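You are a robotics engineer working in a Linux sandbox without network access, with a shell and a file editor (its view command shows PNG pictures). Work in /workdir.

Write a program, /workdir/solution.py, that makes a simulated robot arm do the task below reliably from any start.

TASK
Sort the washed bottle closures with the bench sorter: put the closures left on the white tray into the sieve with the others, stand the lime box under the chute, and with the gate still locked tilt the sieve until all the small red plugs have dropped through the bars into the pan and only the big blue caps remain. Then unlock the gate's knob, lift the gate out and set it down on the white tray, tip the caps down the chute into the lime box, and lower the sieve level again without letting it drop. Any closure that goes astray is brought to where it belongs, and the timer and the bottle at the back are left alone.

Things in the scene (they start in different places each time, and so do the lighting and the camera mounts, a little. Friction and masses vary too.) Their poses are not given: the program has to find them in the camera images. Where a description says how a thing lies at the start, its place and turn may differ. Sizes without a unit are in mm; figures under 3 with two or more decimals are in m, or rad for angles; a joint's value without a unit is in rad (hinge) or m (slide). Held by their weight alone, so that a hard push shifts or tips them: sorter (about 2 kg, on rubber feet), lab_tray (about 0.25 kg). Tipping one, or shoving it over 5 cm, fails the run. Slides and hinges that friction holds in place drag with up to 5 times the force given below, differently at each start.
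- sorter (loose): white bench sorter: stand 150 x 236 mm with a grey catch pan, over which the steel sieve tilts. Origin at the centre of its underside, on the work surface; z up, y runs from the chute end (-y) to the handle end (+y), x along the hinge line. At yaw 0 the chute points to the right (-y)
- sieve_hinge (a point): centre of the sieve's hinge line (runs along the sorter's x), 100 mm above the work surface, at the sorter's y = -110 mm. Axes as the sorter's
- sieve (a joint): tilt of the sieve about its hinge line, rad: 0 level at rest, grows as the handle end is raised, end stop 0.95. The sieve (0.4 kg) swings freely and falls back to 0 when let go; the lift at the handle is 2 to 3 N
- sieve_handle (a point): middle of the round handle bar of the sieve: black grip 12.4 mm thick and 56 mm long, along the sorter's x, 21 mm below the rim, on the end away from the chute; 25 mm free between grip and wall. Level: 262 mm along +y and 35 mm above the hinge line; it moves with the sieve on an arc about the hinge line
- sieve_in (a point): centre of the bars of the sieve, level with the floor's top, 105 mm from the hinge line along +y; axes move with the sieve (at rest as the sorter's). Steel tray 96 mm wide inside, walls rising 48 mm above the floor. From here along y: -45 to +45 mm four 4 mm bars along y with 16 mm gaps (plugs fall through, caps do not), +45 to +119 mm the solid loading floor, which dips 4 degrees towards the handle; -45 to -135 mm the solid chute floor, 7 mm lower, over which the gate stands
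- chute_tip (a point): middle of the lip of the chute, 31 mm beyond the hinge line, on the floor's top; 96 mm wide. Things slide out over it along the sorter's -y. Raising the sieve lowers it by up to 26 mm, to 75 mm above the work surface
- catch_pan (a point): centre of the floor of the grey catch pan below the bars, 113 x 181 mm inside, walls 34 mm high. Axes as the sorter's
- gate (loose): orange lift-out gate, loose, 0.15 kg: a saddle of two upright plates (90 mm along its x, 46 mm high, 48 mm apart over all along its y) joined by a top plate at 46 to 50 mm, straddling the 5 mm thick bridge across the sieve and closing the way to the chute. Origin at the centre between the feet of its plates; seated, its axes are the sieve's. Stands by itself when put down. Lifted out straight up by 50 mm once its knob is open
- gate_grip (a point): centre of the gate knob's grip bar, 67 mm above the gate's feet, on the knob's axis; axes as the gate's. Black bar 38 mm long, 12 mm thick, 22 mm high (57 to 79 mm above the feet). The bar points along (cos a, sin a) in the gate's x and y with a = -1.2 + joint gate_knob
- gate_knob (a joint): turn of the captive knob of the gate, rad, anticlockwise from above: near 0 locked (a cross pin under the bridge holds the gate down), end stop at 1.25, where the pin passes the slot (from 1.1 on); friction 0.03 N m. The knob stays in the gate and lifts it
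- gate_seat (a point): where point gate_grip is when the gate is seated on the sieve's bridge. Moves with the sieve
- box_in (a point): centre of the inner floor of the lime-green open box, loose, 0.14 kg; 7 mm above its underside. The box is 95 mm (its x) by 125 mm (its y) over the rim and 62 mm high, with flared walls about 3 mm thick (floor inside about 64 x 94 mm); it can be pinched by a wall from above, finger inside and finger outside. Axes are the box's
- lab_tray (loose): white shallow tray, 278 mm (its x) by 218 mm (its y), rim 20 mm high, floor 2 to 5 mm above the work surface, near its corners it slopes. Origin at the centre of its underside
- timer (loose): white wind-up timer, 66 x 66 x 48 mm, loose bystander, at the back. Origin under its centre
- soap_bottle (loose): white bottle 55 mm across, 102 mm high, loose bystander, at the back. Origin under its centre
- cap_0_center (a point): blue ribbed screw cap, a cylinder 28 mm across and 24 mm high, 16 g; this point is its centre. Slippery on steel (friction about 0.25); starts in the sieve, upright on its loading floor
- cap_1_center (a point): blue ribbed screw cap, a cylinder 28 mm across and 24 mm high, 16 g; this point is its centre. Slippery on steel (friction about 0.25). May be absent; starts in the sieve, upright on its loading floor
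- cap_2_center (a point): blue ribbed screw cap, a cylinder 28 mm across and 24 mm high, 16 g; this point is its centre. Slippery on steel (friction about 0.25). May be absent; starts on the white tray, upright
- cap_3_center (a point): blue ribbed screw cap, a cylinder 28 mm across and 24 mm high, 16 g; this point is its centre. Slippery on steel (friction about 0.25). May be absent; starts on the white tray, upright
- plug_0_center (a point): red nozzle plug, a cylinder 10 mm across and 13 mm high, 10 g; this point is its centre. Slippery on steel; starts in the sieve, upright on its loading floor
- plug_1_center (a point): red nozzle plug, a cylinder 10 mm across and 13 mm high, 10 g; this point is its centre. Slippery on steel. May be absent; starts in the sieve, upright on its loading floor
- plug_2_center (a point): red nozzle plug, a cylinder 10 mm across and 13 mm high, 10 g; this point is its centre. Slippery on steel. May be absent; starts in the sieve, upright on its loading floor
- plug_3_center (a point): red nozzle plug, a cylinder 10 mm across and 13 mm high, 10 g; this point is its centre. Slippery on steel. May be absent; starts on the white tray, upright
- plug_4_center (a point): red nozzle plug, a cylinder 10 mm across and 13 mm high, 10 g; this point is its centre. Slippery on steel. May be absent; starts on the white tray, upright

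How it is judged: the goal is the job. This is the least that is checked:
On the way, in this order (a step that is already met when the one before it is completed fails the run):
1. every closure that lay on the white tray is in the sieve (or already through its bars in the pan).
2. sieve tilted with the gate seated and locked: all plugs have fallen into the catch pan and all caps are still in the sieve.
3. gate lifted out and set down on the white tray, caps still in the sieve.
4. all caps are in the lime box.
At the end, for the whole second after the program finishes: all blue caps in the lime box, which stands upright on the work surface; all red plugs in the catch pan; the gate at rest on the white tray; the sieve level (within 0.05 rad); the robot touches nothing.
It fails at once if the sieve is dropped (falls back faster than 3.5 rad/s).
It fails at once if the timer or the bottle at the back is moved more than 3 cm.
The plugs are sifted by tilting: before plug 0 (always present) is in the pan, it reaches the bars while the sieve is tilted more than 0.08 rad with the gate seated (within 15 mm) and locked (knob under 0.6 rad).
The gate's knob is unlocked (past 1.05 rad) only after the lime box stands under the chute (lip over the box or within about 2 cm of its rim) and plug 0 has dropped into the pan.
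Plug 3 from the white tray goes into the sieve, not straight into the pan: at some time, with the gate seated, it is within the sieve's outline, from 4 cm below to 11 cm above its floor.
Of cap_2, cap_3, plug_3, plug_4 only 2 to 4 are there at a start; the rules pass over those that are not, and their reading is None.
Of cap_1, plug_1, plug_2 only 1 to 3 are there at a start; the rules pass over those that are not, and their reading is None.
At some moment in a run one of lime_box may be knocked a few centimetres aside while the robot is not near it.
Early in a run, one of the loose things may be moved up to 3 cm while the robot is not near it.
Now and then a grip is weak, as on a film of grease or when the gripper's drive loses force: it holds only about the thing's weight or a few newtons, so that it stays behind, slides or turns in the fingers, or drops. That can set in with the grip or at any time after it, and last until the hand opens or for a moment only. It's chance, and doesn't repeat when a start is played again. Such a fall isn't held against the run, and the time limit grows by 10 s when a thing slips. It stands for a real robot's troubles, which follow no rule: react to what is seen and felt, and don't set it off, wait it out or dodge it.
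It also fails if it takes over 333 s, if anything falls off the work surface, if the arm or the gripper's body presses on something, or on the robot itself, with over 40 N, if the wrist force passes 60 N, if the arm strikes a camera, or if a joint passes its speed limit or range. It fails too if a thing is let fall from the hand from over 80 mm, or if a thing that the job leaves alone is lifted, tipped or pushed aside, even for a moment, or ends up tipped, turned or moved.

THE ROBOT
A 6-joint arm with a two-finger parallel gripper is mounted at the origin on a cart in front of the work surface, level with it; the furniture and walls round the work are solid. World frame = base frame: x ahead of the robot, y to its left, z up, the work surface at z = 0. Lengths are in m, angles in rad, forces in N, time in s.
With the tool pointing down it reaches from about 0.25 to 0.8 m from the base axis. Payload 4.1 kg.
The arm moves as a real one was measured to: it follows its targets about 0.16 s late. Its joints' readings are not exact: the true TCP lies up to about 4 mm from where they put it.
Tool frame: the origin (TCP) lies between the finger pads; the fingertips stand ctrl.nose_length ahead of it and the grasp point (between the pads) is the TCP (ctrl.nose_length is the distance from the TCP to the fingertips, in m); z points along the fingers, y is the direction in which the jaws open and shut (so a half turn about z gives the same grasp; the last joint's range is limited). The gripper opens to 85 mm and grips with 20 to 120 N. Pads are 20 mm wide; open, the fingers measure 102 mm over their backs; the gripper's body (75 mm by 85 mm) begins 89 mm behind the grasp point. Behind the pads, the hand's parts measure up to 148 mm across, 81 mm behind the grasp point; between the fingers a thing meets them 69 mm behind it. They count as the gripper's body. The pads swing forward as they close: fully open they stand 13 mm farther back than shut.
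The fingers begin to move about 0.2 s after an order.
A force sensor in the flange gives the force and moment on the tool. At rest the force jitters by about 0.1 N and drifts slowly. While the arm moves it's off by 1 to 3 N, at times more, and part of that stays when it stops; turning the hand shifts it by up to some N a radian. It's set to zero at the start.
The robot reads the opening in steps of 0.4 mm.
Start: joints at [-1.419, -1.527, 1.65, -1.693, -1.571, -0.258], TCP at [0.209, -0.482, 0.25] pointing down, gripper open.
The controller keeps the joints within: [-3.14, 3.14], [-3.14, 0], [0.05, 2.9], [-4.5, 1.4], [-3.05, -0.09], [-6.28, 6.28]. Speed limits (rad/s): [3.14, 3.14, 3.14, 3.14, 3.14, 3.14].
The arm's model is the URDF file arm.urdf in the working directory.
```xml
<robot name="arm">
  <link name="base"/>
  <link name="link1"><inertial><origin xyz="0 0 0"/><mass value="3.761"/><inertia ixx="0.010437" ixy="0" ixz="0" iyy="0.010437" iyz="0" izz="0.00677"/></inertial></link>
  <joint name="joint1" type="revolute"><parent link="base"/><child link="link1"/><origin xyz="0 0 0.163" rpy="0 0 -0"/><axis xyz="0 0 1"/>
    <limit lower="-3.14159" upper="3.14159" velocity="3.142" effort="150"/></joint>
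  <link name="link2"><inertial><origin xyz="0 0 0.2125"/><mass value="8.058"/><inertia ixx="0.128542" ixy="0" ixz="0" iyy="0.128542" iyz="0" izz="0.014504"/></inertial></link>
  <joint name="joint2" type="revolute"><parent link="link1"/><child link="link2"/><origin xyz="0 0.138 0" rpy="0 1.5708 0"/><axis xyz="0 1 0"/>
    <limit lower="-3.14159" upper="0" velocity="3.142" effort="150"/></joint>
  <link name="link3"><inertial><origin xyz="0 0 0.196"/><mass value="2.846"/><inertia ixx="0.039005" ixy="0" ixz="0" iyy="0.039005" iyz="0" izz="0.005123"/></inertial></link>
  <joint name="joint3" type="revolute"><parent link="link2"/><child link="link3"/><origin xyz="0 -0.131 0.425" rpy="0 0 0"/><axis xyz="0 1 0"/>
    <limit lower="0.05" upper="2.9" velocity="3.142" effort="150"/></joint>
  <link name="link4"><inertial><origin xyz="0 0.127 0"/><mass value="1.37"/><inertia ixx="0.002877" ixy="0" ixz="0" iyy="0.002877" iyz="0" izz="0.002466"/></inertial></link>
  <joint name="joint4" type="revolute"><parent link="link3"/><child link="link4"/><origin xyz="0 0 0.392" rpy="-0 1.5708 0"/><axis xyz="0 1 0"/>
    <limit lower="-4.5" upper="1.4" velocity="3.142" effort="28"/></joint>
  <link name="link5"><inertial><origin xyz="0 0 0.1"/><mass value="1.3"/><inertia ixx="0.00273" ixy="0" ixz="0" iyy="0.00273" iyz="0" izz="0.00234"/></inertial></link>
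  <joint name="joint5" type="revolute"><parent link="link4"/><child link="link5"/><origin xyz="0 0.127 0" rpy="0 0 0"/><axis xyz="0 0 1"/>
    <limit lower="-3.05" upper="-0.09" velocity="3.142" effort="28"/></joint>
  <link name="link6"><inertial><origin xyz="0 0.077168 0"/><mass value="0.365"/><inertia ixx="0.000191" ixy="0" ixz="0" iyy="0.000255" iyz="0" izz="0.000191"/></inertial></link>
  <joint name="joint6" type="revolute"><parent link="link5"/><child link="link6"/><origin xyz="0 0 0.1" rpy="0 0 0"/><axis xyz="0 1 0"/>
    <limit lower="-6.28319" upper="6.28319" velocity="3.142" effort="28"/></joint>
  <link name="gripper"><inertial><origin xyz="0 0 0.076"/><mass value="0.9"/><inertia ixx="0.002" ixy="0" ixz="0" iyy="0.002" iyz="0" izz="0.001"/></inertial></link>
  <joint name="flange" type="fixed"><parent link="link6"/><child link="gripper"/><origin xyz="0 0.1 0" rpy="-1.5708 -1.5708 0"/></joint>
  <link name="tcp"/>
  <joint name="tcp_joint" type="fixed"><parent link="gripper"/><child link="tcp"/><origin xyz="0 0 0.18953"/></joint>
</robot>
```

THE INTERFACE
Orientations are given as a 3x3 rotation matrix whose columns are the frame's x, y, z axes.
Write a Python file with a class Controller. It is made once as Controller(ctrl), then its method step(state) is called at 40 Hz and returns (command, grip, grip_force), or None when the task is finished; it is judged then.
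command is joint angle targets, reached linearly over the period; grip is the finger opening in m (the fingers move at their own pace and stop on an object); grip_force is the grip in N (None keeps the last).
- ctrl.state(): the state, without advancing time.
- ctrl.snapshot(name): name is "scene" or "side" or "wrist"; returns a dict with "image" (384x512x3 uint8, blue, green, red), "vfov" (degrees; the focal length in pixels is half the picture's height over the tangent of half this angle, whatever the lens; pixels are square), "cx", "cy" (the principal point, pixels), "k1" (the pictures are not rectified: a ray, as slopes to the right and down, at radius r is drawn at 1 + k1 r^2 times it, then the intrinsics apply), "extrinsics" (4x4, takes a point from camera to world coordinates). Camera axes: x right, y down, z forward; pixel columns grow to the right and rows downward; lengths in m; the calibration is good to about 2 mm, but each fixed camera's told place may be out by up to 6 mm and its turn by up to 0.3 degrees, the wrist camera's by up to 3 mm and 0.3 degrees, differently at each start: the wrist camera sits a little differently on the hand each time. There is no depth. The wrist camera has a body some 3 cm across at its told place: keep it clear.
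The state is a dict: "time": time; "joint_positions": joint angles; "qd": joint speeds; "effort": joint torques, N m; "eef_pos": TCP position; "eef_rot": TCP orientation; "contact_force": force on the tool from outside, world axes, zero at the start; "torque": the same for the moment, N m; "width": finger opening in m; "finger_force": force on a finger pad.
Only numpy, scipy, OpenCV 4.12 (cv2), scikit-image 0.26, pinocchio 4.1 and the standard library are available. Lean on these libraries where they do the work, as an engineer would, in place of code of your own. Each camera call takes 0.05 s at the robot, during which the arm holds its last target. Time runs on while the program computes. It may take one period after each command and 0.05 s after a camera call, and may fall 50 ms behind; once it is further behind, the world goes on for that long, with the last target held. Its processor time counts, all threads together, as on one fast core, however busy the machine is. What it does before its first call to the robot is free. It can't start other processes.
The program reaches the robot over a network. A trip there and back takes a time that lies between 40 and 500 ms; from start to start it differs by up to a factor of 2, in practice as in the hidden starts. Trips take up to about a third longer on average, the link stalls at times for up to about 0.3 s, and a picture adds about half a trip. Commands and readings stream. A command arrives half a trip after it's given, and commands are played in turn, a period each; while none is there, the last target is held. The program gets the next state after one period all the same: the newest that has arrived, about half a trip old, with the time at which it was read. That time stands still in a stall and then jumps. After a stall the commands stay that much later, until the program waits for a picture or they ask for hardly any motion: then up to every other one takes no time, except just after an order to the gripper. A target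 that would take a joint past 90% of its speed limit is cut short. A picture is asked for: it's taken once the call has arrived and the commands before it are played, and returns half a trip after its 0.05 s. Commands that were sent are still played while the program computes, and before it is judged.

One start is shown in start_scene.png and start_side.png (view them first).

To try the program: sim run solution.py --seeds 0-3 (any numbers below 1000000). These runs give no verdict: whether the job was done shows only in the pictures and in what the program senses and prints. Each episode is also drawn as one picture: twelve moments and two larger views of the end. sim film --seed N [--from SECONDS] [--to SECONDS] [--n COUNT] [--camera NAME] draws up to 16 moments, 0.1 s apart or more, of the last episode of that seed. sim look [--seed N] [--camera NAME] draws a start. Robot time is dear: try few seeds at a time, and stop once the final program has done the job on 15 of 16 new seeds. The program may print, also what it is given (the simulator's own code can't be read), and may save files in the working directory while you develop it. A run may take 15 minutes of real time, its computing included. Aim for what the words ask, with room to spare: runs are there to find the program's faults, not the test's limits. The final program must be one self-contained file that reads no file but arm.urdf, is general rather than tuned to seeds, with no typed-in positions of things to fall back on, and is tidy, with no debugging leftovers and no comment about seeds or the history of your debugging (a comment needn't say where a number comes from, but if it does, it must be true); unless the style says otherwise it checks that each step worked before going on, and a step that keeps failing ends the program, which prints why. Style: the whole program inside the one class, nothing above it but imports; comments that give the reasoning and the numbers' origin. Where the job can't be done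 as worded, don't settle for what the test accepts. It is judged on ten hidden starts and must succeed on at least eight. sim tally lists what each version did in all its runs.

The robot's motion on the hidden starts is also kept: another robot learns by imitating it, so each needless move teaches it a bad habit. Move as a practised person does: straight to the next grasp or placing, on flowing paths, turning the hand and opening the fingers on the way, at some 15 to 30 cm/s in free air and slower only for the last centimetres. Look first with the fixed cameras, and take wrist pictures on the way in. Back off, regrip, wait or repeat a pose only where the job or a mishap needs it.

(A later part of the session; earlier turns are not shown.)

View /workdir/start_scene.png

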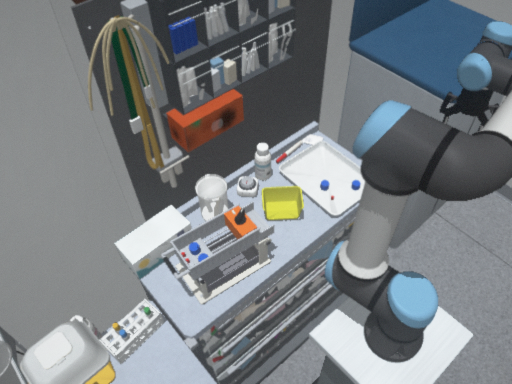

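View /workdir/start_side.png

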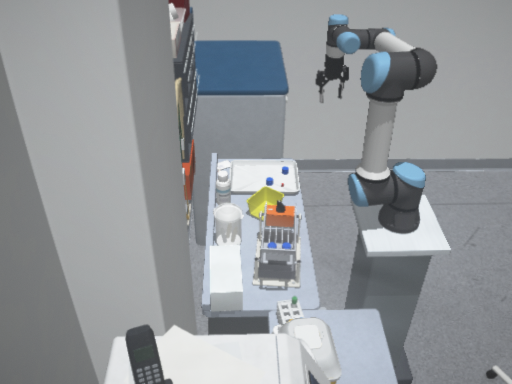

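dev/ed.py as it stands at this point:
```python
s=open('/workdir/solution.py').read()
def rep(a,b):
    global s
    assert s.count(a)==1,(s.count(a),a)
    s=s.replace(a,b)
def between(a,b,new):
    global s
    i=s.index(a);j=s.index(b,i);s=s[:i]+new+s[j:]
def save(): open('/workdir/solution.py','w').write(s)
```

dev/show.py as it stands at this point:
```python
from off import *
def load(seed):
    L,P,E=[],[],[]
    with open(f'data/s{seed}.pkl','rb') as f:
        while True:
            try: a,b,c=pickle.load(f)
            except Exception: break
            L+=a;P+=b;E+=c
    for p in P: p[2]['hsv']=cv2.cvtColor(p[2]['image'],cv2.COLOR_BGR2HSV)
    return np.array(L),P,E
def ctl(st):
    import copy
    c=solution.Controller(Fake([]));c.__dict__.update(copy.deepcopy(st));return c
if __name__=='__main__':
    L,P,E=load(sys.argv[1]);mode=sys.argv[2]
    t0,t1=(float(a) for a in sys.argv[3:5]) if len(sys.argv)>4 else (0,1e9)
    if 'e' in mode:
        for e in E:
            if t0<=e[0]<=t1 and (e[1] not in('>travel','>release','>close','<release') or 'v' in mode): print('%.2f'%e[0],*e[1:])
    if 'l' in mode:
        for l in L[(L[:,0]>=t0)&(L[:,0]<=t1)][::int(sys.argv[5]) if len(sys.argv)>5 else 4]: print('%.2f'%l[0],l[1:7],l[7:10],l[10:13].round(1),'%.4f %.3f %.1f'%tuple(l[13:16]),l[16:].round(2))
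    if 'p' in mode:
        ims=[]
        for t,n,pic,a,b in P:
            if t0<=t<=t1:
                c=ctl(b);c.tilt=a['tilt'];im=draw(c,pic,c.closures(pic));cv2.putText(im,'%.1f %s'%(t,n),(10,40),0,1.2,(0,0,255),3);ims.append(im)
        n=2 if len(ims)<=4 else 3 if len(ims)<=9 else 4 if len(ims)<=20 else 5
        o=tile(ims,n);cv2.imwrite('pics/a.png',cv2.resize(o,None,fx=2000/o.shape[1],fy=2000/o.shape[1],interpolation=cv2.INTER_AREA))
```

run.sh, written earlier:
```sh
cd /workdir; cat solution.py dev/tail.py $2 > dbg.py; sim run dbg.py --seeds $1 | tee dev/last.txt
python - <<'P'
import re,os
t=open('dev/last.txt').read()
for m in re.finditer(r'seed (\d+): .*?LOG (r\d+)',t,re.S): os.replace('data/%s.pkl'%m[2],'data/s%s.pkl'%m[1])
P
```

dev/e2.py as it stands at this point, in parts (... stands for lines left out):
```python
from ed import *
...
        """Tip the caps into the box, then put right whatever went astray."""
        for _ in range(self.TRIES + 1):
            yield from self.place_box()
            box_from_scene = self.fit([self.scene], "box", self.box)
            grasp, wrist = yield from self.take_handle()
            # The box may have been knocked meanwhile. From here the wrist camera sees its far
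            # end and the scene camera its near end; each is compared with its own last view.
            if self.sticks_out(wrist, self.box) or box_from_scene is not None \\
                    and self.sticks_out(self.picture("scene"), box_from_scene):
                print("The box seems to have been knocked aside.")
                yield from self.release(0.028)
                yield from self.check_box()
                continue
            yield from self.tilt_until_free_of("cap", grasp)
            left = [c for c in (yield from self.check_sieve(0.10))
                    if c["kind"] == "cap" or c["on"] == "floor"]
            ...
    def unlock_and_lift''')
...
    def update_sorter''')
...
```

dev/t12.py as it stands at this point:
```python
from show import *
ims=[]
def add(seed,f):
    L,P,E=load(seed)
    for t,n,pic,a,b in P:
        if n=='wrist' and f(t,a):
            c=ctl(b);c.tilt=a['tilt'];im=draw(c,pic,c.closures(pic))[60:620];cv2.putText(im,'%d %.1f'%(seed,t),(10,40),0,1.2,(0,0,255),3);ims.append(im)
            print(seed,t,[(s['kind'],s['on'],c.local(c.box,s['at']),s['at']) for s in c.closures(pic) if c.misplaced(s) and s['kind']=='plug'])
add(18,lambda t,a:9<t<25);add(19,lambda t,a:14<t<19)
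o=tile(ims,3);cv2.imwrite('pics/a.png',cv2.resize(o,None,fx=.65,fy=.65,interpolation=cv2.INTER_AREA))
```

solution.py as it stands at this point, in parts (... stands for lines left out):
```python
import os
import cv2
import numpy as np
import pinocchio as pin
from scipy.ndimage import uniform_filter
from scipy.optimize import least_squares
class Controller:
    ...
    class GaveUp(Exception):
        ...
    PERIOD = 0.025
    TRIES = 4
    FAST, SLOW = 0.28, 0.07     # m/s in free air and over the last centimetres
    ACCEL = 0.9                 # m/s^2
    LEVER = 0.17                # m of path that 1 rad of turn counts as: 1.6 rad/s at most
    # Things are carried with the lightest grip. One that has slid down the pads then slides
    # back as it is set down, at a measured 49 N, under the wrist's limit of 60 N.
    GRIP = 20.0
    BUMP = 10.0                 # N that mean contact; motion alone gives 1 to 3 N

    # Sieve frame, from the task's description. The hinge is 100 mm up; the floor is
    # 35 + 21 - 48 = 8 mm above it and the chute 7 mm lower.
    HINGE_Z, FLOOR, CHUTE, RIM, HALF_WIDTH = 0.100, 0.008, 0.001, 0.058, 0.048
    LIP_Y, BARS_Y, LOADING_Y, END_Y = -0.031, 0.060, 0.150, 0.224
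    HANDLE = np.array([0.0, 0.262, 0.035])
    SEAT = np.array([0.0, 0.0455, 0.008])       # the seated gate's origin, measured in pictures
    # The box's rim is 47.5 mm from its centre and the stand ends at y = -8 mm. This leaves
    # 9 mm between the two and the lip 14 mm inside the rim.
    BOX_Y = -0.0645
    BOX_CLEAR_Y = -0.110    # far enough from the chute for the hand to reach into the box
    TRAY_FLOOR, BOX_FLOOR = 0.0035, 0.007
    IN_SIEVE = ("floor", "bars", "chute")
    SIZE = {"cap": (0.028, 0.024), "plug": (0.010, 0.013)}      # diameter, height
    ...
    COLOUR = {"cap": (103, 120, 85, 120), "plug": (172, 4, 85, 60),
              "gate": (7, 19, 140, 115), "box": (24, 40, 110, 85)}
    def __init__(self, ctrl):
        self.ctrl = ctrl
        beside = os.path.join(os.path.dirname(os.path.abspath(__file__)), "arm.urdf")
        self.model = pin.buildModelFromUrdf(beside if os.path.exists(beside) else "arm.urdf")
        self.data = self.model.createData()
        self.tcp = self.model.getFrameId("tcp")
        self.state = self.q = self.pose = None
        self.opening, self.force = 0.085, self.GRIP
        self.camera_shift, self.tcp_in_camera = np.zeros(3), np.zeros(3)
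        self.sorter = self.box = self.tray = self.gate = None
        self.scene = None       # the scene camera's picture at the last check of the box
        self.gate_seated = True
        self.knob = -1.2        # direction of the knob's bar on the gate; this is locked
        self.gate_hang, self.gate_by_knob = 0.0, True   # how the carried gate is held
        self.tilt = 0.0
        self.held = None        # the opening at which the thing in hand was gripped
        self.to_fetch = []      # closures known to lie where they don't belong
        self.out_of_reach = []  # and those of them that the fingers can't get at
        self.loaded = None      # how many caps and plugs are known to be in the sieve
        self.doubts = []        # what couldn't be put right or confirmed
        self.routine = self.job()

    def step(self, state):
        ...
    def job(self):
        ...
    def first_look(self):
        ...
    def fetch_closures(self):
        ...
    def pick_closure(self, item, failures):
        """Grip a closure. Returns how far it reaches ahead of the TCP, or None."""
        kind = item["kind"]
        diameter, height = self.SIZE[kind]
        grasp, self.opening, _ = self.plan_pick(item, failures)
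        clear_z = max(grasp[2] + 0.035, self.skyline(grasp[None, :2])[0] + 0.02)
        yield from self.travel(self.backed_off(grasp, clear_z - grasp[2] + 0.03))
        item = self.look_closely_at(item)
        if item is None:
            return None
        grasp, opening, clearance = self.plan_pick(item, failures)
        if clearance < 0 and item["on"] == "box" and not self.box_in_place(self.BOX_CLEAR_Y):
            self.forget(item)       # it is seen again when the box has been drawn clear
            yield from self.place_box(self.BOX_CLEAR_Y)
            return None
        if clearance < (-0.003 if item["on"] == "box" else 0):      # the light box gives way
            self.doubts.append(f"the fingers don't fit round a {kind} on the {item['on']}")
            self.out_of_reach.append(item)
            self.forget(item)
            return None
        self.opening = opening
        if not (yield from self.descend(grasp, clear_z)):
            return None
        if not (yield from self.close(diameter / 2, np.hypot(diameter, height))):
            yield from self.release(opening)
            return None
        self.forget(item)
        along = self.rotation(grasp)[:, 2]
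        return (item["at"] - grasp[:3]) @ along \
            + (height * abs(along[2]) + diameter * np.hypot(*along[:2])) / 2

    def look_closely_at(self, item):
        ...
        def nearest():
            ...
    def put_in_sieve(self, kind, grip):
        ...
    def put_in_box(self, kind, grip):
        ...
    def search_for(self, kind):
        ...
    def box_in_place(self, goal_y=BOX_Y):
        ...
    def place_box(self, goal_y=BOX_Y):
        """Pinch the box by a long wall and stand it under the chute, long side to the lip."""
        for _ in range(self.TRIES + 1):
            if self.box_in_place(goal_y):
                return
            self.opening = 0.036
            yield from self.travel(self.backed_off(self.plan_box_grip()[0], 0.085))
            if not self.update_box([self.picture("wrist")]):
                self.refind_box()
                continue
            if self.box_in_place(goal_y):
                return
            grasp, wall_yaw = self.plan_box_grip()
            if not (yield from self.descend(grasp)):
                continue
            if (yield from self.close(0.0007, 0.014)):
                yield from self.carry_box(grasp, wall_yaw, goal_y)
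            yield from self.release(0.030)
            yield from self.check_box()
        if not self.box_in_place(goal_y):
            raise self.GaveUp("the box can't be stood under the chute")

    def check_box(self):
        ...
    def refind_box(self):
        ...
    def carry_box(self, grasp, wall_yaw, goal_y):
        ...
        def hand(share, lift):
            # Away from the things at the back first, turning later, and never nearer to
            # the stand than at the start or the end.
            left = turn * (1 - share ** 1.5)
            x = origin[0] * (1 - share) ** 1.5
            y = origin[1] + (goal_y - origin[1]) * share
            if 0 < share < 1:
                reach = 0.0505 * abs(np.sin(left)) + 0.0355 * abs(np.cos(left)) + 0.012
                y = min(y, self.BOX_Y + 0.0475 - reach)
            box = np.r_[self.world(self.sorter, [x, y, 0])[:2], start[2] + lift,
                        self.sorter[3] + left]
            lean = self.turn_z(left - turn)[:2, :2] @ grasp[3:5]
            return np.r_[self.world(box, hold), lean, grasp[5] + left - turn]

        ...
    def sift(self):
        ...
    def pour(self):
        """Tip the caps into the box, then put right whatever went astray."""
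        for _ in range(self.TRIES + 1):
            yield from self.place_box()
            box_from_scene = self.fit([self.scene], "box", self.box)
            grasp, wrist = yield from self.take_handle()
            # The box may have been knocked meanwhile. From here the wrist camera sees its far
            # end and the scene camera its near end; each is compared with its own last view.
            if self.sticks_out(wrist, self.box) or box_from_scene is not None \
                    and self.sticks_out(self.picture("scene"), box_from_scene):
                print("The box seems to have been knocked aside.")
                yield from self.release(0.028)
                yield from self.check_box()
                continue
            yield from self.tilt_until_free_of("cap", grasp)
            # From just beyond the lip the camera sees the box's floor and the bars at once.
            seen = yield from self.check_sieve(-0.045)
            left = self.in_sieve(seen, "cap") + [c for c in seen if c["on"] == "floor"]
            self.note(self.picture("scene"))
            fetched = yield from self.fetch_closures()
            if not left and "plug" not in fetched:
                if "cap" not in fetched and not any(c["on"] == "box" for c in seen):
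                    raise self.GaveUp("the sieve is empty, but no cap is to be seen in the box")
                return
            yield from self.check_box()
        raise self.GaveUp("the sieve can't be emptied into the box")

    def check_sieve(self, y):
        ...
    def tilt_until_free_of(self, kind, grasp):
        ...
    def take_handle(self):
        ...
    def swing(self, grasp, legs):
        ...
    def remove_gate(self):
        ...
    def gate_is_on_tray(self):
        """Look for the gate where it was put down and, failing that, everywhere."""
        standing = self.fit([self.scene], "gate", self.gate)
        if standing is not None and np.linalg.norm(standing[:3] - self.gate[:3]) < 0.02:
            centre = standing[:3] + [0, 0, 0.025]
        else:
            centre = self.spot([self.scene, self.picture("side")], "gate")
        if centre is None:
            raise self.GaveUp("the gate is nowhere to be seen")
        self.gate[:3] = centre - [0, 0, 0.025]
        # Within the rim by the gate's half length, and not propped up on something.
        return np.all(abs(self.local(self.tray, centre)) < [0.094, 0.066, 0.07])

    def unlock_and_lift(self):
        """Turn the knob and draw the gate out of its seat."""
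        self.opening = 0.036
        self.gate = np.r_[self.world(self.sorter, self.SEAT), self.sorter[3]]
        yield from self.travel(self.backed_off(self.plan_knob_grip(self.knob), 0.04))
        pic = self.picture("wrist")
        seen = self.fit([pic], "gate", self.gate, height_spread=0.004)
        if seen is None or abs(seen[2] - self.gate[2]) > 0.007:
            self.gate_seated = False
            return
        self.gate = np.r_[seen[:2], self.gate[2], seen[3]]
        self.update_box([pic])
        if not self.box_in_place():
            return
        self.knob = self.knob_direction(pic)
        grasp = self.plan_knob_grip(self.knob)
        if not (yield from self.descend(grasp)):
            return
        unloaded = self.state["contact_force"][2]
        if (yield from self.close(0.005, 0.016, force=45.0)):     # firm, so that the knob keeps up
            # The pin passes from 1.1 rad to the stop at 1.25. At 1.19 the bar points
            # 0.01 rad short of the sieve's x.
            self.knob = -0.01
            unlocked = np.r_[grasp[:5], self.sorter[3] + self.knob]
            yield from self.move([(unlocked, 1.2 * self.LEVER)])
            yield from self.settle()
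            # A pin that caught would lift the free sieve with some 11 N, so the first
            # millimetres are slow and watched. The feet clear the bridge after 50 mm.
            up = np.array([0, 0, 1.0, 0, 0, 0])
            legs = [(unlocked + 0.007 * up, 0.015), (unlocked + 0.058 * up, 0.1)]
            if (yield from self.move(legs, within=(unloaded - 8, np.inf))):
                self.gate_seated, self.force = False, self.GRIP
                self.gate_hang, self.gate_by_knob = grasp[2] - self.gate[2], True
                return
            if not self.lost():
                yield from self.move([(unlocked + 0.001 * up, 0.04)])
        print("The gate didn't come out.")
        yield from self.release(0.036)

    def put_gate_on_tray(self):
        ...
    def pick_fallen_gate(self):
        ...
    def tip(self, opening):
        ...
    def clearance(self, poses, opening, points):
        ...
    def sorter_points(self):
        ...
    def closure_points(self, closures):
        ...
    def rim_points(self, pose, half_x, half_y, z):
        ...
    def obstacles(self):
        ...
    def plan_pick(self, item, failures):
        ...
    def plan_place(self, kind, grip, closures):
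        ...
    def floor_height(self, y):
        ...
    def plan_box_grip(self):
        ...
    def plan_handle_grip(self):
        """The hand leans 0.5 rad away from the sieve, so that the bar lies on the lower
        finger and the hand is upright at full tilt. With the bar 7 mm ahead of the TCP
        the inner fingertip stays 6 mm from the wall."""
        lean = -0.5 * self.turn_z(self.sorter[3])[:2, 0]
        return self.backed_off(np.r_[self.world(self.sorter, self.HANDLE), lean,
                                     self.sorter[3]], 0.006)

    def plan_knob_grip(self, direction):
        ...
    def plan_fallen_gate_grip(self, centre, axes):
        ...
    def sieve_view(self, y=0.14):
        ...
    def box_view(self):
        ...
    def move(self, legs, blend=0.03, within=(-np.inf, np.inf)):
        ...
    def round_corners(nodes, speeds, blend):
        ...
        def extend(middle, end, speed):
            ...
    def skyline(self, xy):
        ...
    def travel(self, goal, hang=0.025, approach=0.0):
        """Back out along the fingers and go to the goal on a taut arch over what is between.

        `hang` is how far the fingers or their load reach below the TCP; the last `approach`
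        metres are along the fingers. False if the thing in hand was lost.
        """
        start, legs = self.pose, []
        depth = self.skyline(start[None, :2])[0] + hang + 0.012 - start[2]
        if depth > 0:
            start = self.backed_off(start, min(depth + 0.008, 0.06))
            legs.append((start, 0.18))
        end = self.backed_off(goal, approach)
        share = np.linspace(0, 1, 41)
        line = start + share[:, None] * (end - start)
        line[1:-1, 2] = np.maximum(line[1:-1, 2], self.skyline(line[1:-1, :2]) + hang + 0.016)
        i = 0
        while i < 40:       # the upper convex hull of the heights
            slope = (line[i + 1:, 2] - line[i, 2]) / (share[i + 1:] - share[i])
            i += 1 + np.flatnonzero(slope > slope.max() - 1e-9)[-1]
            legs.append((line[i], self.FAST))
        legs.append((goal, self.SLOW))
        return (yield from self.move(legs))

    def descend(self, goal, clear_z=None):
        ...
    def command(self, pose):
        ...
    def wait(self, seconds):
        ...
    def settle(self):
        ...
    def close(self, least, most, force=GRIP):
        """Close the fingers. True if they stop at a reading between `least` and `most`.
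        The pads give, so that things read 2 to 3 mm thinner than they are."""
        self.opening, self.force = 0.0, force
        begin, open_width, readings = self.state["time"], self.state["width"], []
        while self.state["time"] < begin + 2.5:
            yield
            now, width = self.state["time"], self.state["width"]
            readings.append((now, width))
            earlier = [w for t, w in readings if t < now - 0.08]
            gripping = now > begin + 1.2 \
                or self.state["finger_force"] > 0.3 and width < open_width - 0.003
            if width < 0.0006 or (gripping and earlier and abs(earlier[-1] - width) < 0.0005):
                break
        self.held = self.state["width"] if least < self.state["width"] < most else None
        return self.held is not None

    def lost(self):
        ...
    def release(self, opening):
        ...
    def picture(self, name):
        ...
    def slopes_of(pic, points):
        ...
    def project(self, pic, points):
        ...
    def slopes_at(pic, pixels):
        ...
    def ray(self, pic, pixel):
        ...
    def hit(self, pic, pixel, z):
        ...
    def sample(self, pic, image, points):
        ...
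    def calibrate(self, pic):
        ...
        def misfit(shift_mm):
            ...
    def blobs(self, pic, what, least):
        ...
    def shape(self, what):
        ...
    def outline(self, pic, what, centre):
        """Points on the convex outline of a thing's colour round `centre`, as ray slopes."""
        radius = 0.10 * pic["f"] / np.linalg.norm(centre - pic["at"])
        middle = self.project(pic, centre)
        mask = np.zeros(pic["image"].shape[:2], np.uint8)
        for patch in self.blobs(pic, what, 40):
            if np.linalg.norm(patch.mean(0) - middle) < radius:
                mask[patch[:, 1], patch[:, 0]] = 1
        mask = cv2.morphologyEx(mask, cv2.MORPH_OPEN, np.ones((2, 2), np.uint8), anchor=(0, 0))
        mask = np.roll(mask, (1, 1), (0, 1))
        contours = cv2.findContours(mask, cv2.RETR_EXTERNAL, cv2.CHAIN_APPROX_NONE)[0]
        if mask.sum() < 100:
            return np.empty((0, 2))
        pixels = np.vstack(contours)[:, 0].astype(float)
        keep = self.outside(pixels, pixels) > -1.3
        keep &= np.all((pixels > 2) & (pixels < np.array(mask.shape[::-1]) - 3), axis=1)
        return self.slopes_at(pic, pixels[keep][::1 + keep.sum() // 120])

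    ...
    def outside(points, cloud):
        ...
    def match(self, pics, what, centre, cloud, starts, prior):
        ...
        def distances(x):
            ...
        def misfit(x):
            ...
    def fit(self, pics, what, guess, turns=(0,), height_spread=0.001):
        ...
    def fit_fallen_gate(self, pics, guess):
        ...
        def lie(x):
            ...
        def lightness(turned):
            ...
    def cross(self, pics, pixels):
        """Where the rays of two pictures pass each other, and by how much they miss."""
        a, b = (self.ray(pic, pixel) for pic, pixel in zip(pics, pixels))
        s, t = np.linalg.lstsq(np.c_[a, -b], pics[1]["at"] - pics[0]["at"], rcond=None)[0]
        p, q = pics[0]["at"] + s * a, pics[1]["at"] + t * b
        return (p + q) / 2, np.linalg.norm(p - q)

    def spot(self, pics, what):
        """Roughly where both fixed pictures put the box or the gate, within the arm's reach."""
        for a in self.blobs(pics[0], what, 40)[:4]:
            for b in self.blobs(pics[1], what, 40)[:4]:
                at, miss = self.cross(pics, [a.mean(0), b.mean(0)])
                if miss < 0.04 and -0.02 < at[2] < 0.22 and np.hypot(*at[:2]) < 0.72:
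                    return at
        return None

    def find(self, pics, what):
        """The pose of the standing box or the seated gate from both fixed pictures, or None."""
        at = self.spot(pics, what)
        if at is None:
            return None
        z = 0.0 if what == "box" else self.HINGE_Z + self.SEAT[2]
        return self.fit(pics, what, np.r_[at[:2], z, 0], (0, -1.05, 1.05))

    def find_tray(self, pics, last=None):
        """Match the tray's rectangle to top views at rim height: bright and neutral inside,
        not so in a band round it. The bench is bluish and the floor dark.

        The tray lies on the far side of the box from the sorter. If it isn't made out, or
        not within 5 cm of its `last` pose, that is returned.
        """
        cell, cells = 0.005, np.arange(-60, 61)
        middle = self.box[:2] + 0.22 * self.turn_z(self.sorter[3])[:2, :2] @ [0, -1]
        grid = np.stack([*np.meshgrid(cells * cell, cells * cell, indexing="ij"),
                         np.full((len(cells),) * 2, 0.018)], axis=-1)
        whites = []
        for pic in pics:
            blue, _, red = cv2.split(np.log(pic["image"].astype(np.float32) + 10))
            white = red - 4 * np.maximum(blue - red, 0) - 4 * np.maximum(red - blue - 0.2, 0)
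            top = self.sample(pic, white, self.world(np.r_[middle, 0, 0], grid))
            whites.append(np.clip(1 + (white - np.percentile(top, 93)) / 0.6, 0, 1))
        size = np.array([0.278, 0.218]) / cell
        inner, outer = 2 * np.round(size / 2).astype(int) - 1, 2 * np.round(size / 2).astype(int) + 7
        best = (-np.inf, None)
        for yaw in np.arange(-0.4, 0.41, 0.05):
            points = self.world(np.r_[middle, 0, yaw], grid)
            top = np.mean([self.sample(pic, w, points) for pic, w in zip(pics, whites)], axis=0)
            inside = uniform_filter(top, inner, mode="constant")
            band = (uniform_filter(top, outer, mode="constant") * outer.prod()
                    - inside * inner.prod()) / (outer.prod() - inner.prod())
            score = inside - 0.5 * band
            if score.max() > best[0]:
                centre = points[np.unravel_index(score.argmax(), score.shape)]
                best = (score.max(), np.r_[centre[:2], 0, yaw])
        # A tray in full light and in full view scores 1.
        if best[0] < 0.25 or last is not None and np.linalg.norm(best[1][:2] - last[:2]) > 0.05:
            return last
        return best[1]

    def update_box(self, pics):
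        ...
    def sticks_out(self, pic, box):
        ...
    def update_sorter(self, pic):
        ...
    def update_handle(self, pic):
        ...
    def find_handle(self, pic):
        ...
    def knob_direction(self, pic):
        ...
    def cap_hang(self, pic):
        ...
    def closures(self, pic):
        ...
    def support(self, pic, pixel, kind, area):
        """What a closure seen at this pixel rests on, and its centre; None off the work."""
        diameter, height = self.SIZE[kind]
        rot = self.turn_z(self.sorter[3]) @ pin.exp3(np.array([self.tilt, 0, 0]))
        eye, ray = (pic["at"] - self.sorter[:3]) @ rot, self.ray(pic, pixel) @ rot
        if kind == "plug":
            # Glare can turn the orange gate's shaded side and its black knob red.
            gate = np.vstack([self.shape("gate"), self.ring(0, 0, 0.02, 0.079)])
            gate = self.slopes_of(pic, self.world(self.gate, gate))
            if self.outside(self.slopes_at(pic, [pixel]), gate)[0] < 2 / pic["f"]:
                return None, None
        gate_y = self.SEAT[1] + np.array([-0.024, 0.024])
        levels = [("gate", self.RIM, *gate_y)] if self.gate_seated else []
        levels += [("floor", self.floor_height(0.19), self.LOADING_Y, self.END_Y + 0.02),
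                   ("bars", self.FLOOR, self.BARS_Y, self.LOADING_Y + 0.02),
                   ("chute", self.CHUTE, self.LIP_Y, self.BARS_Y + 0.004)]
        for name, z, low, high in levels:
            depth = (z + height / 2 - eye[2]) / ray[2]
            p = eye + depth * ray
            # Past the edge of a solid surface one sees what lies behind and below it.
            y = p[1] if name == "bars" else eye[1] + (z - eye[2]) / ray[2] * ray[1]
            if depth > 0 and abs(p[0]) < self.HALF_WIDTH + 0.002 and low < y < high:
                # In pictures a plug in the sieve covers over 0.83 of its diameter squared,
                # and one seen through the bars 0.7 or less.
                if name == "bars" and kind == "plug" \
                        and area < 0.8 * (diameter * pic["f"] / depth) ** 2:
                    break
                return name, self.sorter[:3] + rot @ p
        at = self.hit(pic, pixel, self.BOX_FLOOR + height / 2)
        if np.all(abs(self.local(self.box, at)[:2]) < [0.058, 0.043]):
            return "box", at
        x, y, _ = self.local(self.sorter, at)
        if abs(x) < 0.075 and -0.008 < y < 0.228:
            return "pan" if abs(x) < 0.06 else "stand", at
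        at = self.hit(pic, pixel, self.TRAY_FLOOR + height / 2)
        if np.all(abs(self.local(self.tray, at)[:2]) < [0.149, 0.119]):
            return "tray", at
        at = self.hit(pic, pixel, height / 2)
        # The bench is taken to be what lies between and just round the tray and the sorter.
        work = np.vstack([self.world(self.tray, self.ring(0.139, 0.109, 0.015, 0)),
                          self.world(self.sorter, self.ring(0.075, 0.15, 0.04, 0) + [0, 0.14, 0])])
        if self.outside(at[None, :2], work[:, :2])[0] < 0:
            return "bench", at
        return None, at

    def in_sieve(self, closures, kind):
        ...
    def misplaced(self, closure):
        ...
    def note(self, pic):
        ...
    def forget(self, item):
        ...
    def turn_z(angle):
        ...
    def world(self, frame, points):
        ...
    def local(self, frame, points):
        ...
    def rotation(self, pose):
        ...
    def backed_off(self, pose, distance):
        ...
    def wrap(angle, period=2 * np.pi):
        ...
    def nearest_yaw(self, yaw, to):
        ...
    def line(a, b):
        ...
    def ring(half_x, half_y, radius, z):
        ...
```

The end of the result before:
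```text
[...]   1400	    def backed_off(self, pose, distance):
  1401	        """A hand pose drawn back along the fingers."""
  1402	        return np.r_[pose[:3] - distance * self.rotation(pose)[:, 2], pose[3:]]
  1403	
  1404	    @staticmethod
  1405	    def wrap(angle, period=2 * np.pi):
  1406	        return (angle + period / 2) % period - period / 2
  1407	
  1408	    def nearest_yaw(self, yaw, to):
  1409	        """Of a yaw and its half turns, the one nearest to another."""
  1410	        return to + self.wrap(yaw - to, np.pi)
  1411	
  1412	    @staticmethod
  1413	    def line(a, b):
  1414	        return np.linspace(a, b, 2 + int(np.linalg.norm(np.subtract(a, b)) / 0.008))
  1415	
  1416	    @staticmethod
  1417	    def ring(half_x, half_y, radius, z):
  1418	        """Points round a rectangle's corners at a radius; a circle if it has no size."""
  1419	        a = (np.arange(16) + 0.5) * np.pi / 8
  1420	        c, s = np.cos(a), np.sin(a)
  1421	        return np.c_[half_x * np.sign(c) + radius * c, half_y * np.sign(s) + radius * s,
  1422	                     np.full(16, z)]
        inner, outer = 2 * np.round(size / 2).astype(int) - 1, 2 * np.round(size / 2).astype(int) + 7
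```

```bash
cd /workdir; cat > dev/e10.py <<'E'
from ed import *
rep('import os\n\n','')
between('        beside = os','        self.data =','        self.model = pin.buildModelFromUrdf("arm.urdf")\n')
rep('''    # 35 + 21 - 48 = 8 mm above it and the chute 7 mm lower.
''','''    # 35 + 21 - 48 = 8 mm above it and the chute 7 mm lower. RIM is the top of the seated
    # gate's body, 2 mm above the walls.
''')
rep('min(depth + 0.008, 0.06)','depth + 0.008')
rep('unlocked + 0.058 * up','unlocked + 0.066 * up')
rep('with some 11 N','with an estimated 11 N')
rep('''            # A pin that caught would lift the free sieve with an estimated 11 N, so the first
            # millimetres are slow and watched. The feet clear the bridge after 50 mm.''','''            # A pin that caught would lift the free sieve with an estimated 11 N, so the
            # first millimetres are slow and watched. The feet clear the bridge after 50 mm.''')
rep('With the bar 7 mm ahead of the TCP\n        the inner fingertip stays 6 mm','With the bar 6 mm ahead of the TCP\n        the inner fingertip stays about 6 mm')
rep('the stand than at the start or the end.','the stand than at the end. `reach` is the turned rim\'s extent towards it.')
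rep('read 2 to 3 mm thinner','read up to 4 mm thinner')
rep('''        yield from self.travel(self.backed_off(grasp, clear_z''','''        if item["on"] == "bench":   # seen from above the things at the back before going in
            clear_z = max(clear_z, 0.14)
        yield from self.travel(self.backed_off(grasp, clear_z''')
rep('''            gate = self.slopes_of(pic, self.world(self.gate, gate))
''','''            gate = self.world(self.gate, gate)
            if self.gate_seated:
                gate = self.sorter[:3] + self.local(self.sorter, gate) @ rot.T
            gate = self.slopes_of(pic, gate)
''')
between('    def spot(self','    def find_tray','''    def spot(self, pics, what, z):
        """Roughly where the fixed pictures put the box or the gate, within the arm's reach.
        If the sorter hides it from the side camera, its middle is taken to be at height z."""
        patches = self.blobs(pics[0], what, 40)[:4]
        crossings = [self.cross(pics, [a.mean(0), b.mean(0)])
                     for a in patches for b in self.blobs(pics[1], what, 40)[:4]]
        places = [at for at, miss in crossings if miss < 0.04 and -0.02 < at[2] < 0.22]
        places += [self.hit(pics[0], a.mean(0), z) for a in patches]
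        return next((at for at in places if np.hypot(*at[:2]) < 0.72), None)

    def find(self, pics, what):
        """The pose of the standing box or the seated gate from the fixed pictures, or None."""
        z = 0.0 if what == "box" else self.HINGE_Z + self.SEAT[2]
        at = self.spot(pics, what, z + 0.035)
        if at is None:
            return None
        # Where the two cameras' errors add up and no pose suits both, one alone will do.
        for views in (pics, pics[:1], pics[1:]):
            pose = self.fit(views, what, np.r_[at[:2], z, 0], (0, -1.05, 1.05))
            if pose is not None:
                return pose
        return None

''')
rep('self.picture("side")], "gate")','self.picture("side")], "gate", 0.04)')
rep('''        mask = cv2.morphologyEx(''','''        # Drop one-pixel fringes; an opening with this even kernel shifts the mask by a pixel.
        mask = cv2.morphologyEx(''')
rep('''        inner, outer = 2 * np.round(size / 2).astype(int) - 1, 2 * np.round(size / 2).astype(int) + 7
''','''        inner = 2 * np.round(size / 2).astype(int) - 1      # odd, so that it has a middle cell
        outer = inner + 8
''')
rep('''        for _ in range(self.TRIES + 1):
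            yield from self.place_box()
            box_from_scene''','''        false_alarm = False
        for _ in range(self.TRIES + 1):
            yield from self.place_box()
            box_from_scene''')
rep('''            if self.sticks_out(wrist, self.box) or box_from_scene is not None \\
                    and self.sticks_out(self.picture("scene"), box_from_scene):
''','''            knocked = self.sticks_out(wrist, self.box) or (
                box_from_scene is not None
                and self.sticks_out(self.picture("scene"), box_from_scene))
            if knocked and not false_alarm:
''')
rep('''                yield from self.check_box()
                continue
''','''                yield from self.check_box()
                false_alarm = self.box_in_place()
                continue
''')
save()
E
python dev/e10.py; cat > dev/fl.py <<'E'

_L = Controller
class Controller(_L):
    def job(s):
        s.first_look();print('FL',s.sorter,s.box,s.tray,s.camera_shift*1e3,[c['kind'][0] for c in s.to_fetch])
        return
        yield
E
bash dev/run.sh 100-123 dev/fl.py | grep -e FL -e Giv -e Err | cut -c1-200; python - <<'E'
import sys;sys.path.insert(0,'/workdir/dev')
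from show import *
ims=[]
for seed in range(100,124):
    L,P,E=load(seed);c=ctl(P[0][4]);im=draw(c,P[0][2],c.to_fetch)[220:640,260:780];ims.append(cv2.resize(im,None,fx=.64,fy=.64,interpolation=cv2.INTER_AREA))
cv2.imwrite('pics/a.png',tile(ims,6))
E
```

View /workdir/pics/a.png

```text
    FL [ 0.4363  0.0158  0.1    -0.1325] [ 0.4245 -0.0677 -0.0003 -0.1191] [ 0.4848 -0.2713  0.      0.05  ] [ 0.3391 -1.4038 -0.2682] ['c', 'c', 'p', 'p']
    FL [ 0.458   0.1383  0.1    -0.0809] [0.4715 0.0064 0.0003 1.2355] [ 0.4787 -0.2879  0.     -0.    ] [-0.3281 -1.0199  0.6439] ['c', 'p', 'p']
    FL [0.4858 0.0151 0.1    0.0252] [ 0.4878 -0.0923  0.0003  0.3114] [ 0.4734 -0.2822  0.     -0.    ] [0.3296 1.6274 0.1717] ['c', 'p', 'c', 'p', 'c']
    FL [0.4614 0.1093 0.1    0.0799] [ 0.481  -0.0402 -0.0002  0.2346] [ 0.4836 -0.2645  0.     -0.    ] [-1.2673 -0.7913 -0.2267] ['c', 'p', 'p', 'c']
    FL [0.4599 0.0984 0.1    0.1274] [ 0.4501 -0.0516  0.0004  0.2634] [ 0.4776 -0.2798  0.     -0.05  ] [ 0.7142 -1.1088  0.2286] ['c', 'c', 'p', 'p']
    FL [ 0.445   0.0947  0.1    -0.0036] [ 0.4988 -0.0785  0.0003  1.0384] [ 0.4786 -0.2875  0.     -0.05  ] [-2.7003  0.8429  1.0155] ['c', 'p']
    FL [ 0.4475  0.0602  0.1    -0.0067] [ 0.4372 -0.0807  0.0003 -0.6952] [ 0.48   -0.2835  0.      0.05  ] [-0.2175  0.3401  1.2853] ['c', 'c', 'p', 'p']
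    FL [0.4707 0.0966 0.1    0.042 ] [ 0.4673 -0.0571 -0.0003 -1.2793] [ 0.4863 -0.2824  0.     -0.05  ] [-0.7634  0.5445 -0.1152] ['c', 'c']
    FL [ 0.434   0.1395  0.1    -0.0651] [ 0.5078 -0.0613 -0.0007  1.5251] [ 0.474  -0.2699  0.     -0.05  ] [ 0.4189 -1.132  -1.946 ] ['p', 'p', 'c']
    FL [ 0.4327  0.0079  0.1    -0.1063] [ 0.4347 -0.0755 -0.     -0.0213] [ 0.4898 -0.2603  0.      0.05  ] [-2.6533  1.0103  0.9628] ['c', 'p', 'c']
    FL [ 0.4279  0.1214  0.1    -0.0482] [ 0.4649 -0.0036  0.0004  1.07  ] [ 0.5357 -0.2975  0.     -0.05  ] [ 0.0019 -1.4451  0.8451] ['c', 'p', 'p', 'c', 'p', 'p', 'c']
    FL [0.4746 0.1168 0.1    0.0139] [ 0.506  -0.0506 -0.0004  1.6747] [ 0.4831 -0.2893  0.     -0.05  ] [-0.6037 -0.4646  0.1003] ['c', 'c']
    FL [0.4715 0.0757 0.1    0.0814] [ 0.4312 -0.0261  0.0006  0.087 ] [ 0.4775 -0.2769  0.     -0.05  ] [-1.7173  0.6174  1.2878] ['c', 'c', 'p', 'p']
    FL [ 0.4715  0.0781  0.1    -0.0559] [ 0.4557 -0.0713 -0.0001  0.826 ] [ 0.4884 -0.276   0.     -0.    ] [-0.24    2.3692  2.8284] ['p', 'c']
    FL [0.4721 0.1391 0.1    0.0564] [ 0.4259 -0.0416  0.0001 -1.3154] [ 0.4783 -0.2862  0.     -0.    ] [-0.046  -0.1275 -1.2141] ['c', 'c']
    FL [ 0.4269  0.1298  0.1    -0.0438] [ 0.4853 -0.0887 -0.     -1.2312] [ 0.4766 -0.2885  0.     -0.05  ] [0.2143 1.8105 0.0697] ['p', 'c']
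    FL [ 0.4868 -0.0032  0.1     0.0687] [ 0.4689 -0.0818 -0.      0.0299] [ 0.48   -0.2811  0.     -0.05  ] [1.7019 2.4821 2.363 ] ['c', 'p', 'p', 'c']
    FL [0.4662 0.0794 0.1    0.085 ] [ 0.4959 -0.0593 -0.0006 -0.6894] [ 0.541  -0.2661  0.     -0.1   ] [-0.0706  1.5309  0.3279] ['c', 'c', 'c']
    FL [ 0.4249  0.1443  0.1    -0.0616] [ 0.4975 -0.05   -0.0004 -0.6134] [ 0.474 -0.269  0.    -0.05 ] [ 1.1351  0.7921 -0.0373] ['c', 'p', 'p']
    FL [ 0.4724  0.122   0.1    -0.0214] [ 0.4436 -0.0349 -0.0002  1.0431] [ 0.4788 -0.2749  0.     -0.    ] [-0.6257 -2.6177  0.2572] ['c', 'c', 'p', 'c']
    FL [ 0.447   0.0811  0.1    -0.1461] [ 0.499  -0.0467 -0.0003 -0.4979] [ 0.487  -0.2894  0.     -0.    ] [1.5322 0.9619 0.2814] ['c', 'p']
    FL [ 0.4721  0.0945  0.1    -0.0178] [ 0.4835 -0.0349 -0.0006 -0.821 ] [ 0.4801 -0.2648  0.      0.05  ] [-1.8195  1.7478  2.2081] ['c', 'p', 'p']
    FL [ 0.4411  0.1329  0.1    -0.0401] [ 0.4393  0.0195  0.0004 -0.944 ] [ 0.4755 -0.2753  0.     -0.    ] [-0.3077 -0.0694 -1.3602] ['c', 'c', 'p', 'p']
    FL [0.4797 0.1156 0.1    0.1141] [ 0.4614 -0.0374 -0.0001  1.0224] [ 0.477  -0.2665  0.      0.05  ] [ 0.3331 -0.2426  1.061 ] ['c', 'p', 'p']
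```

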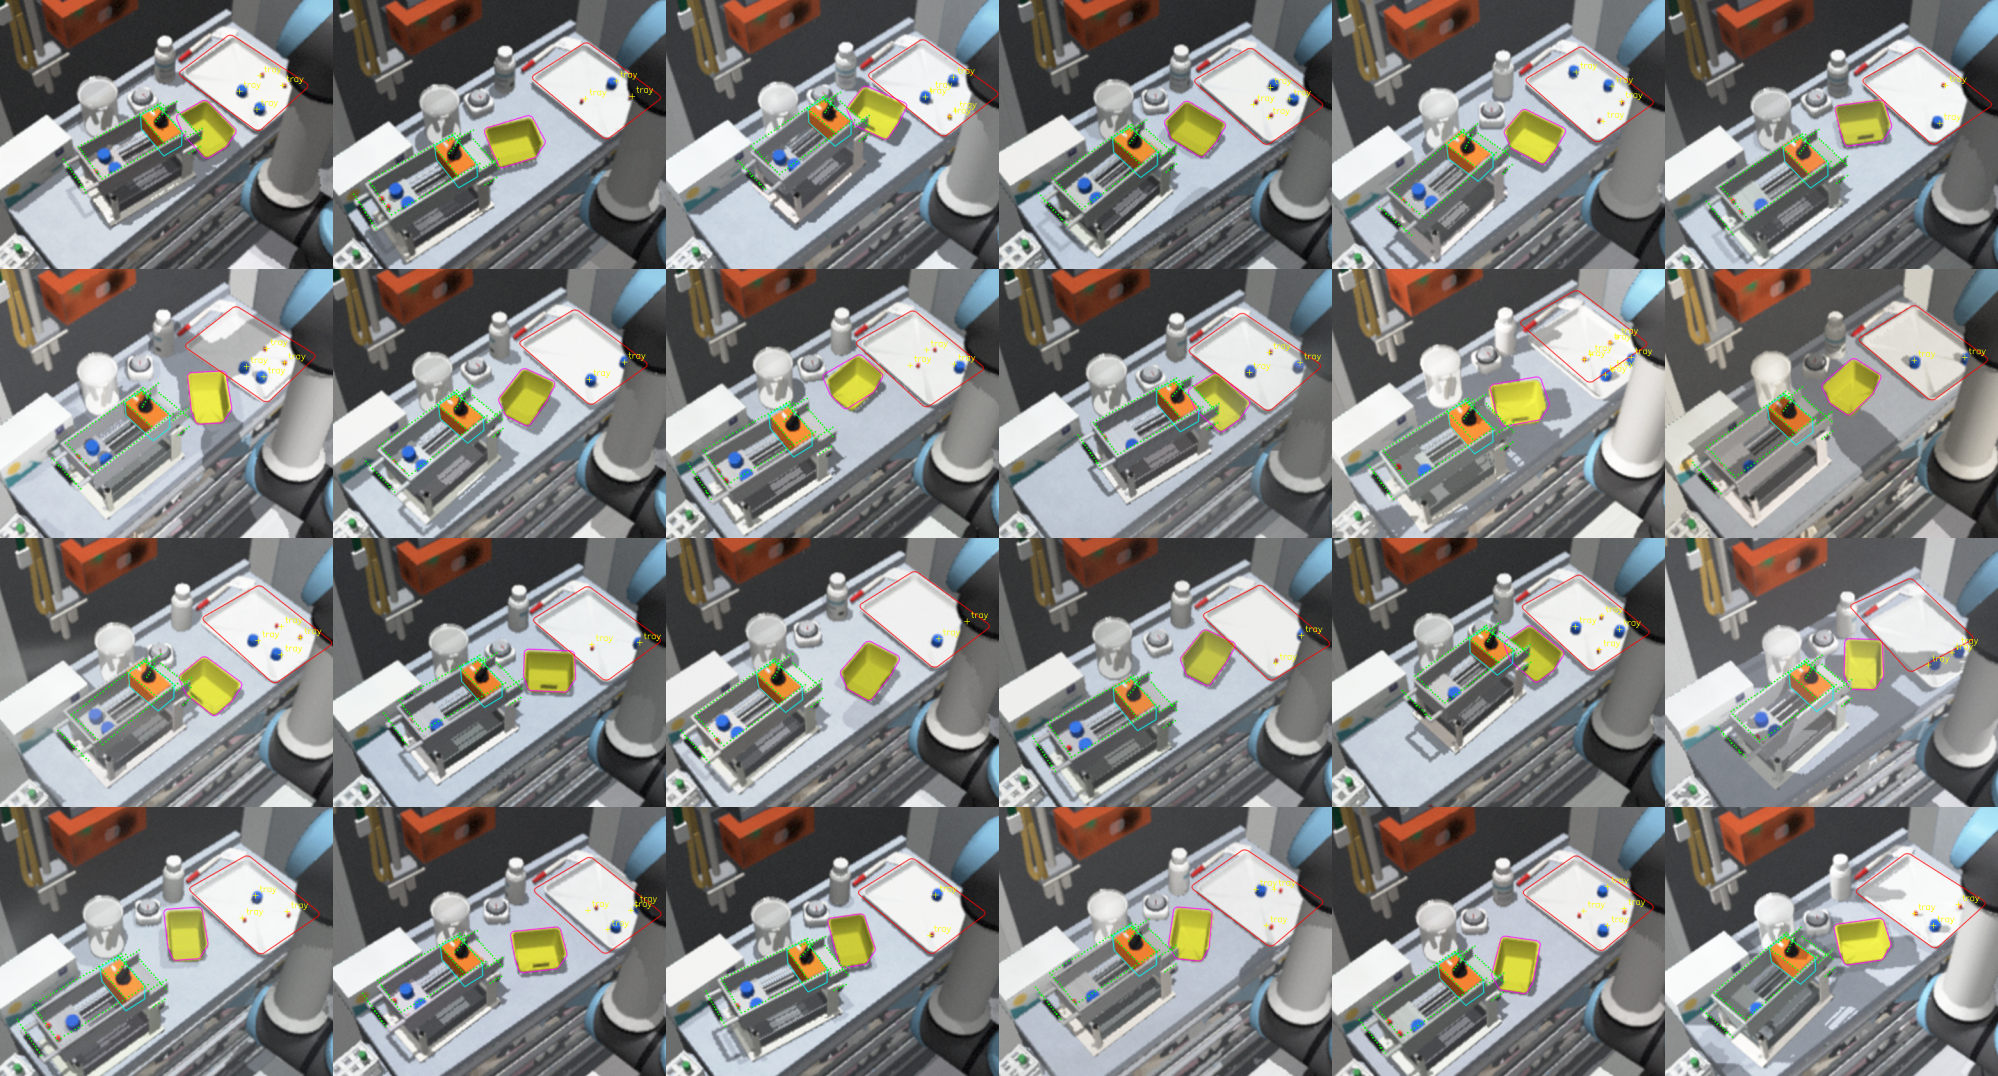

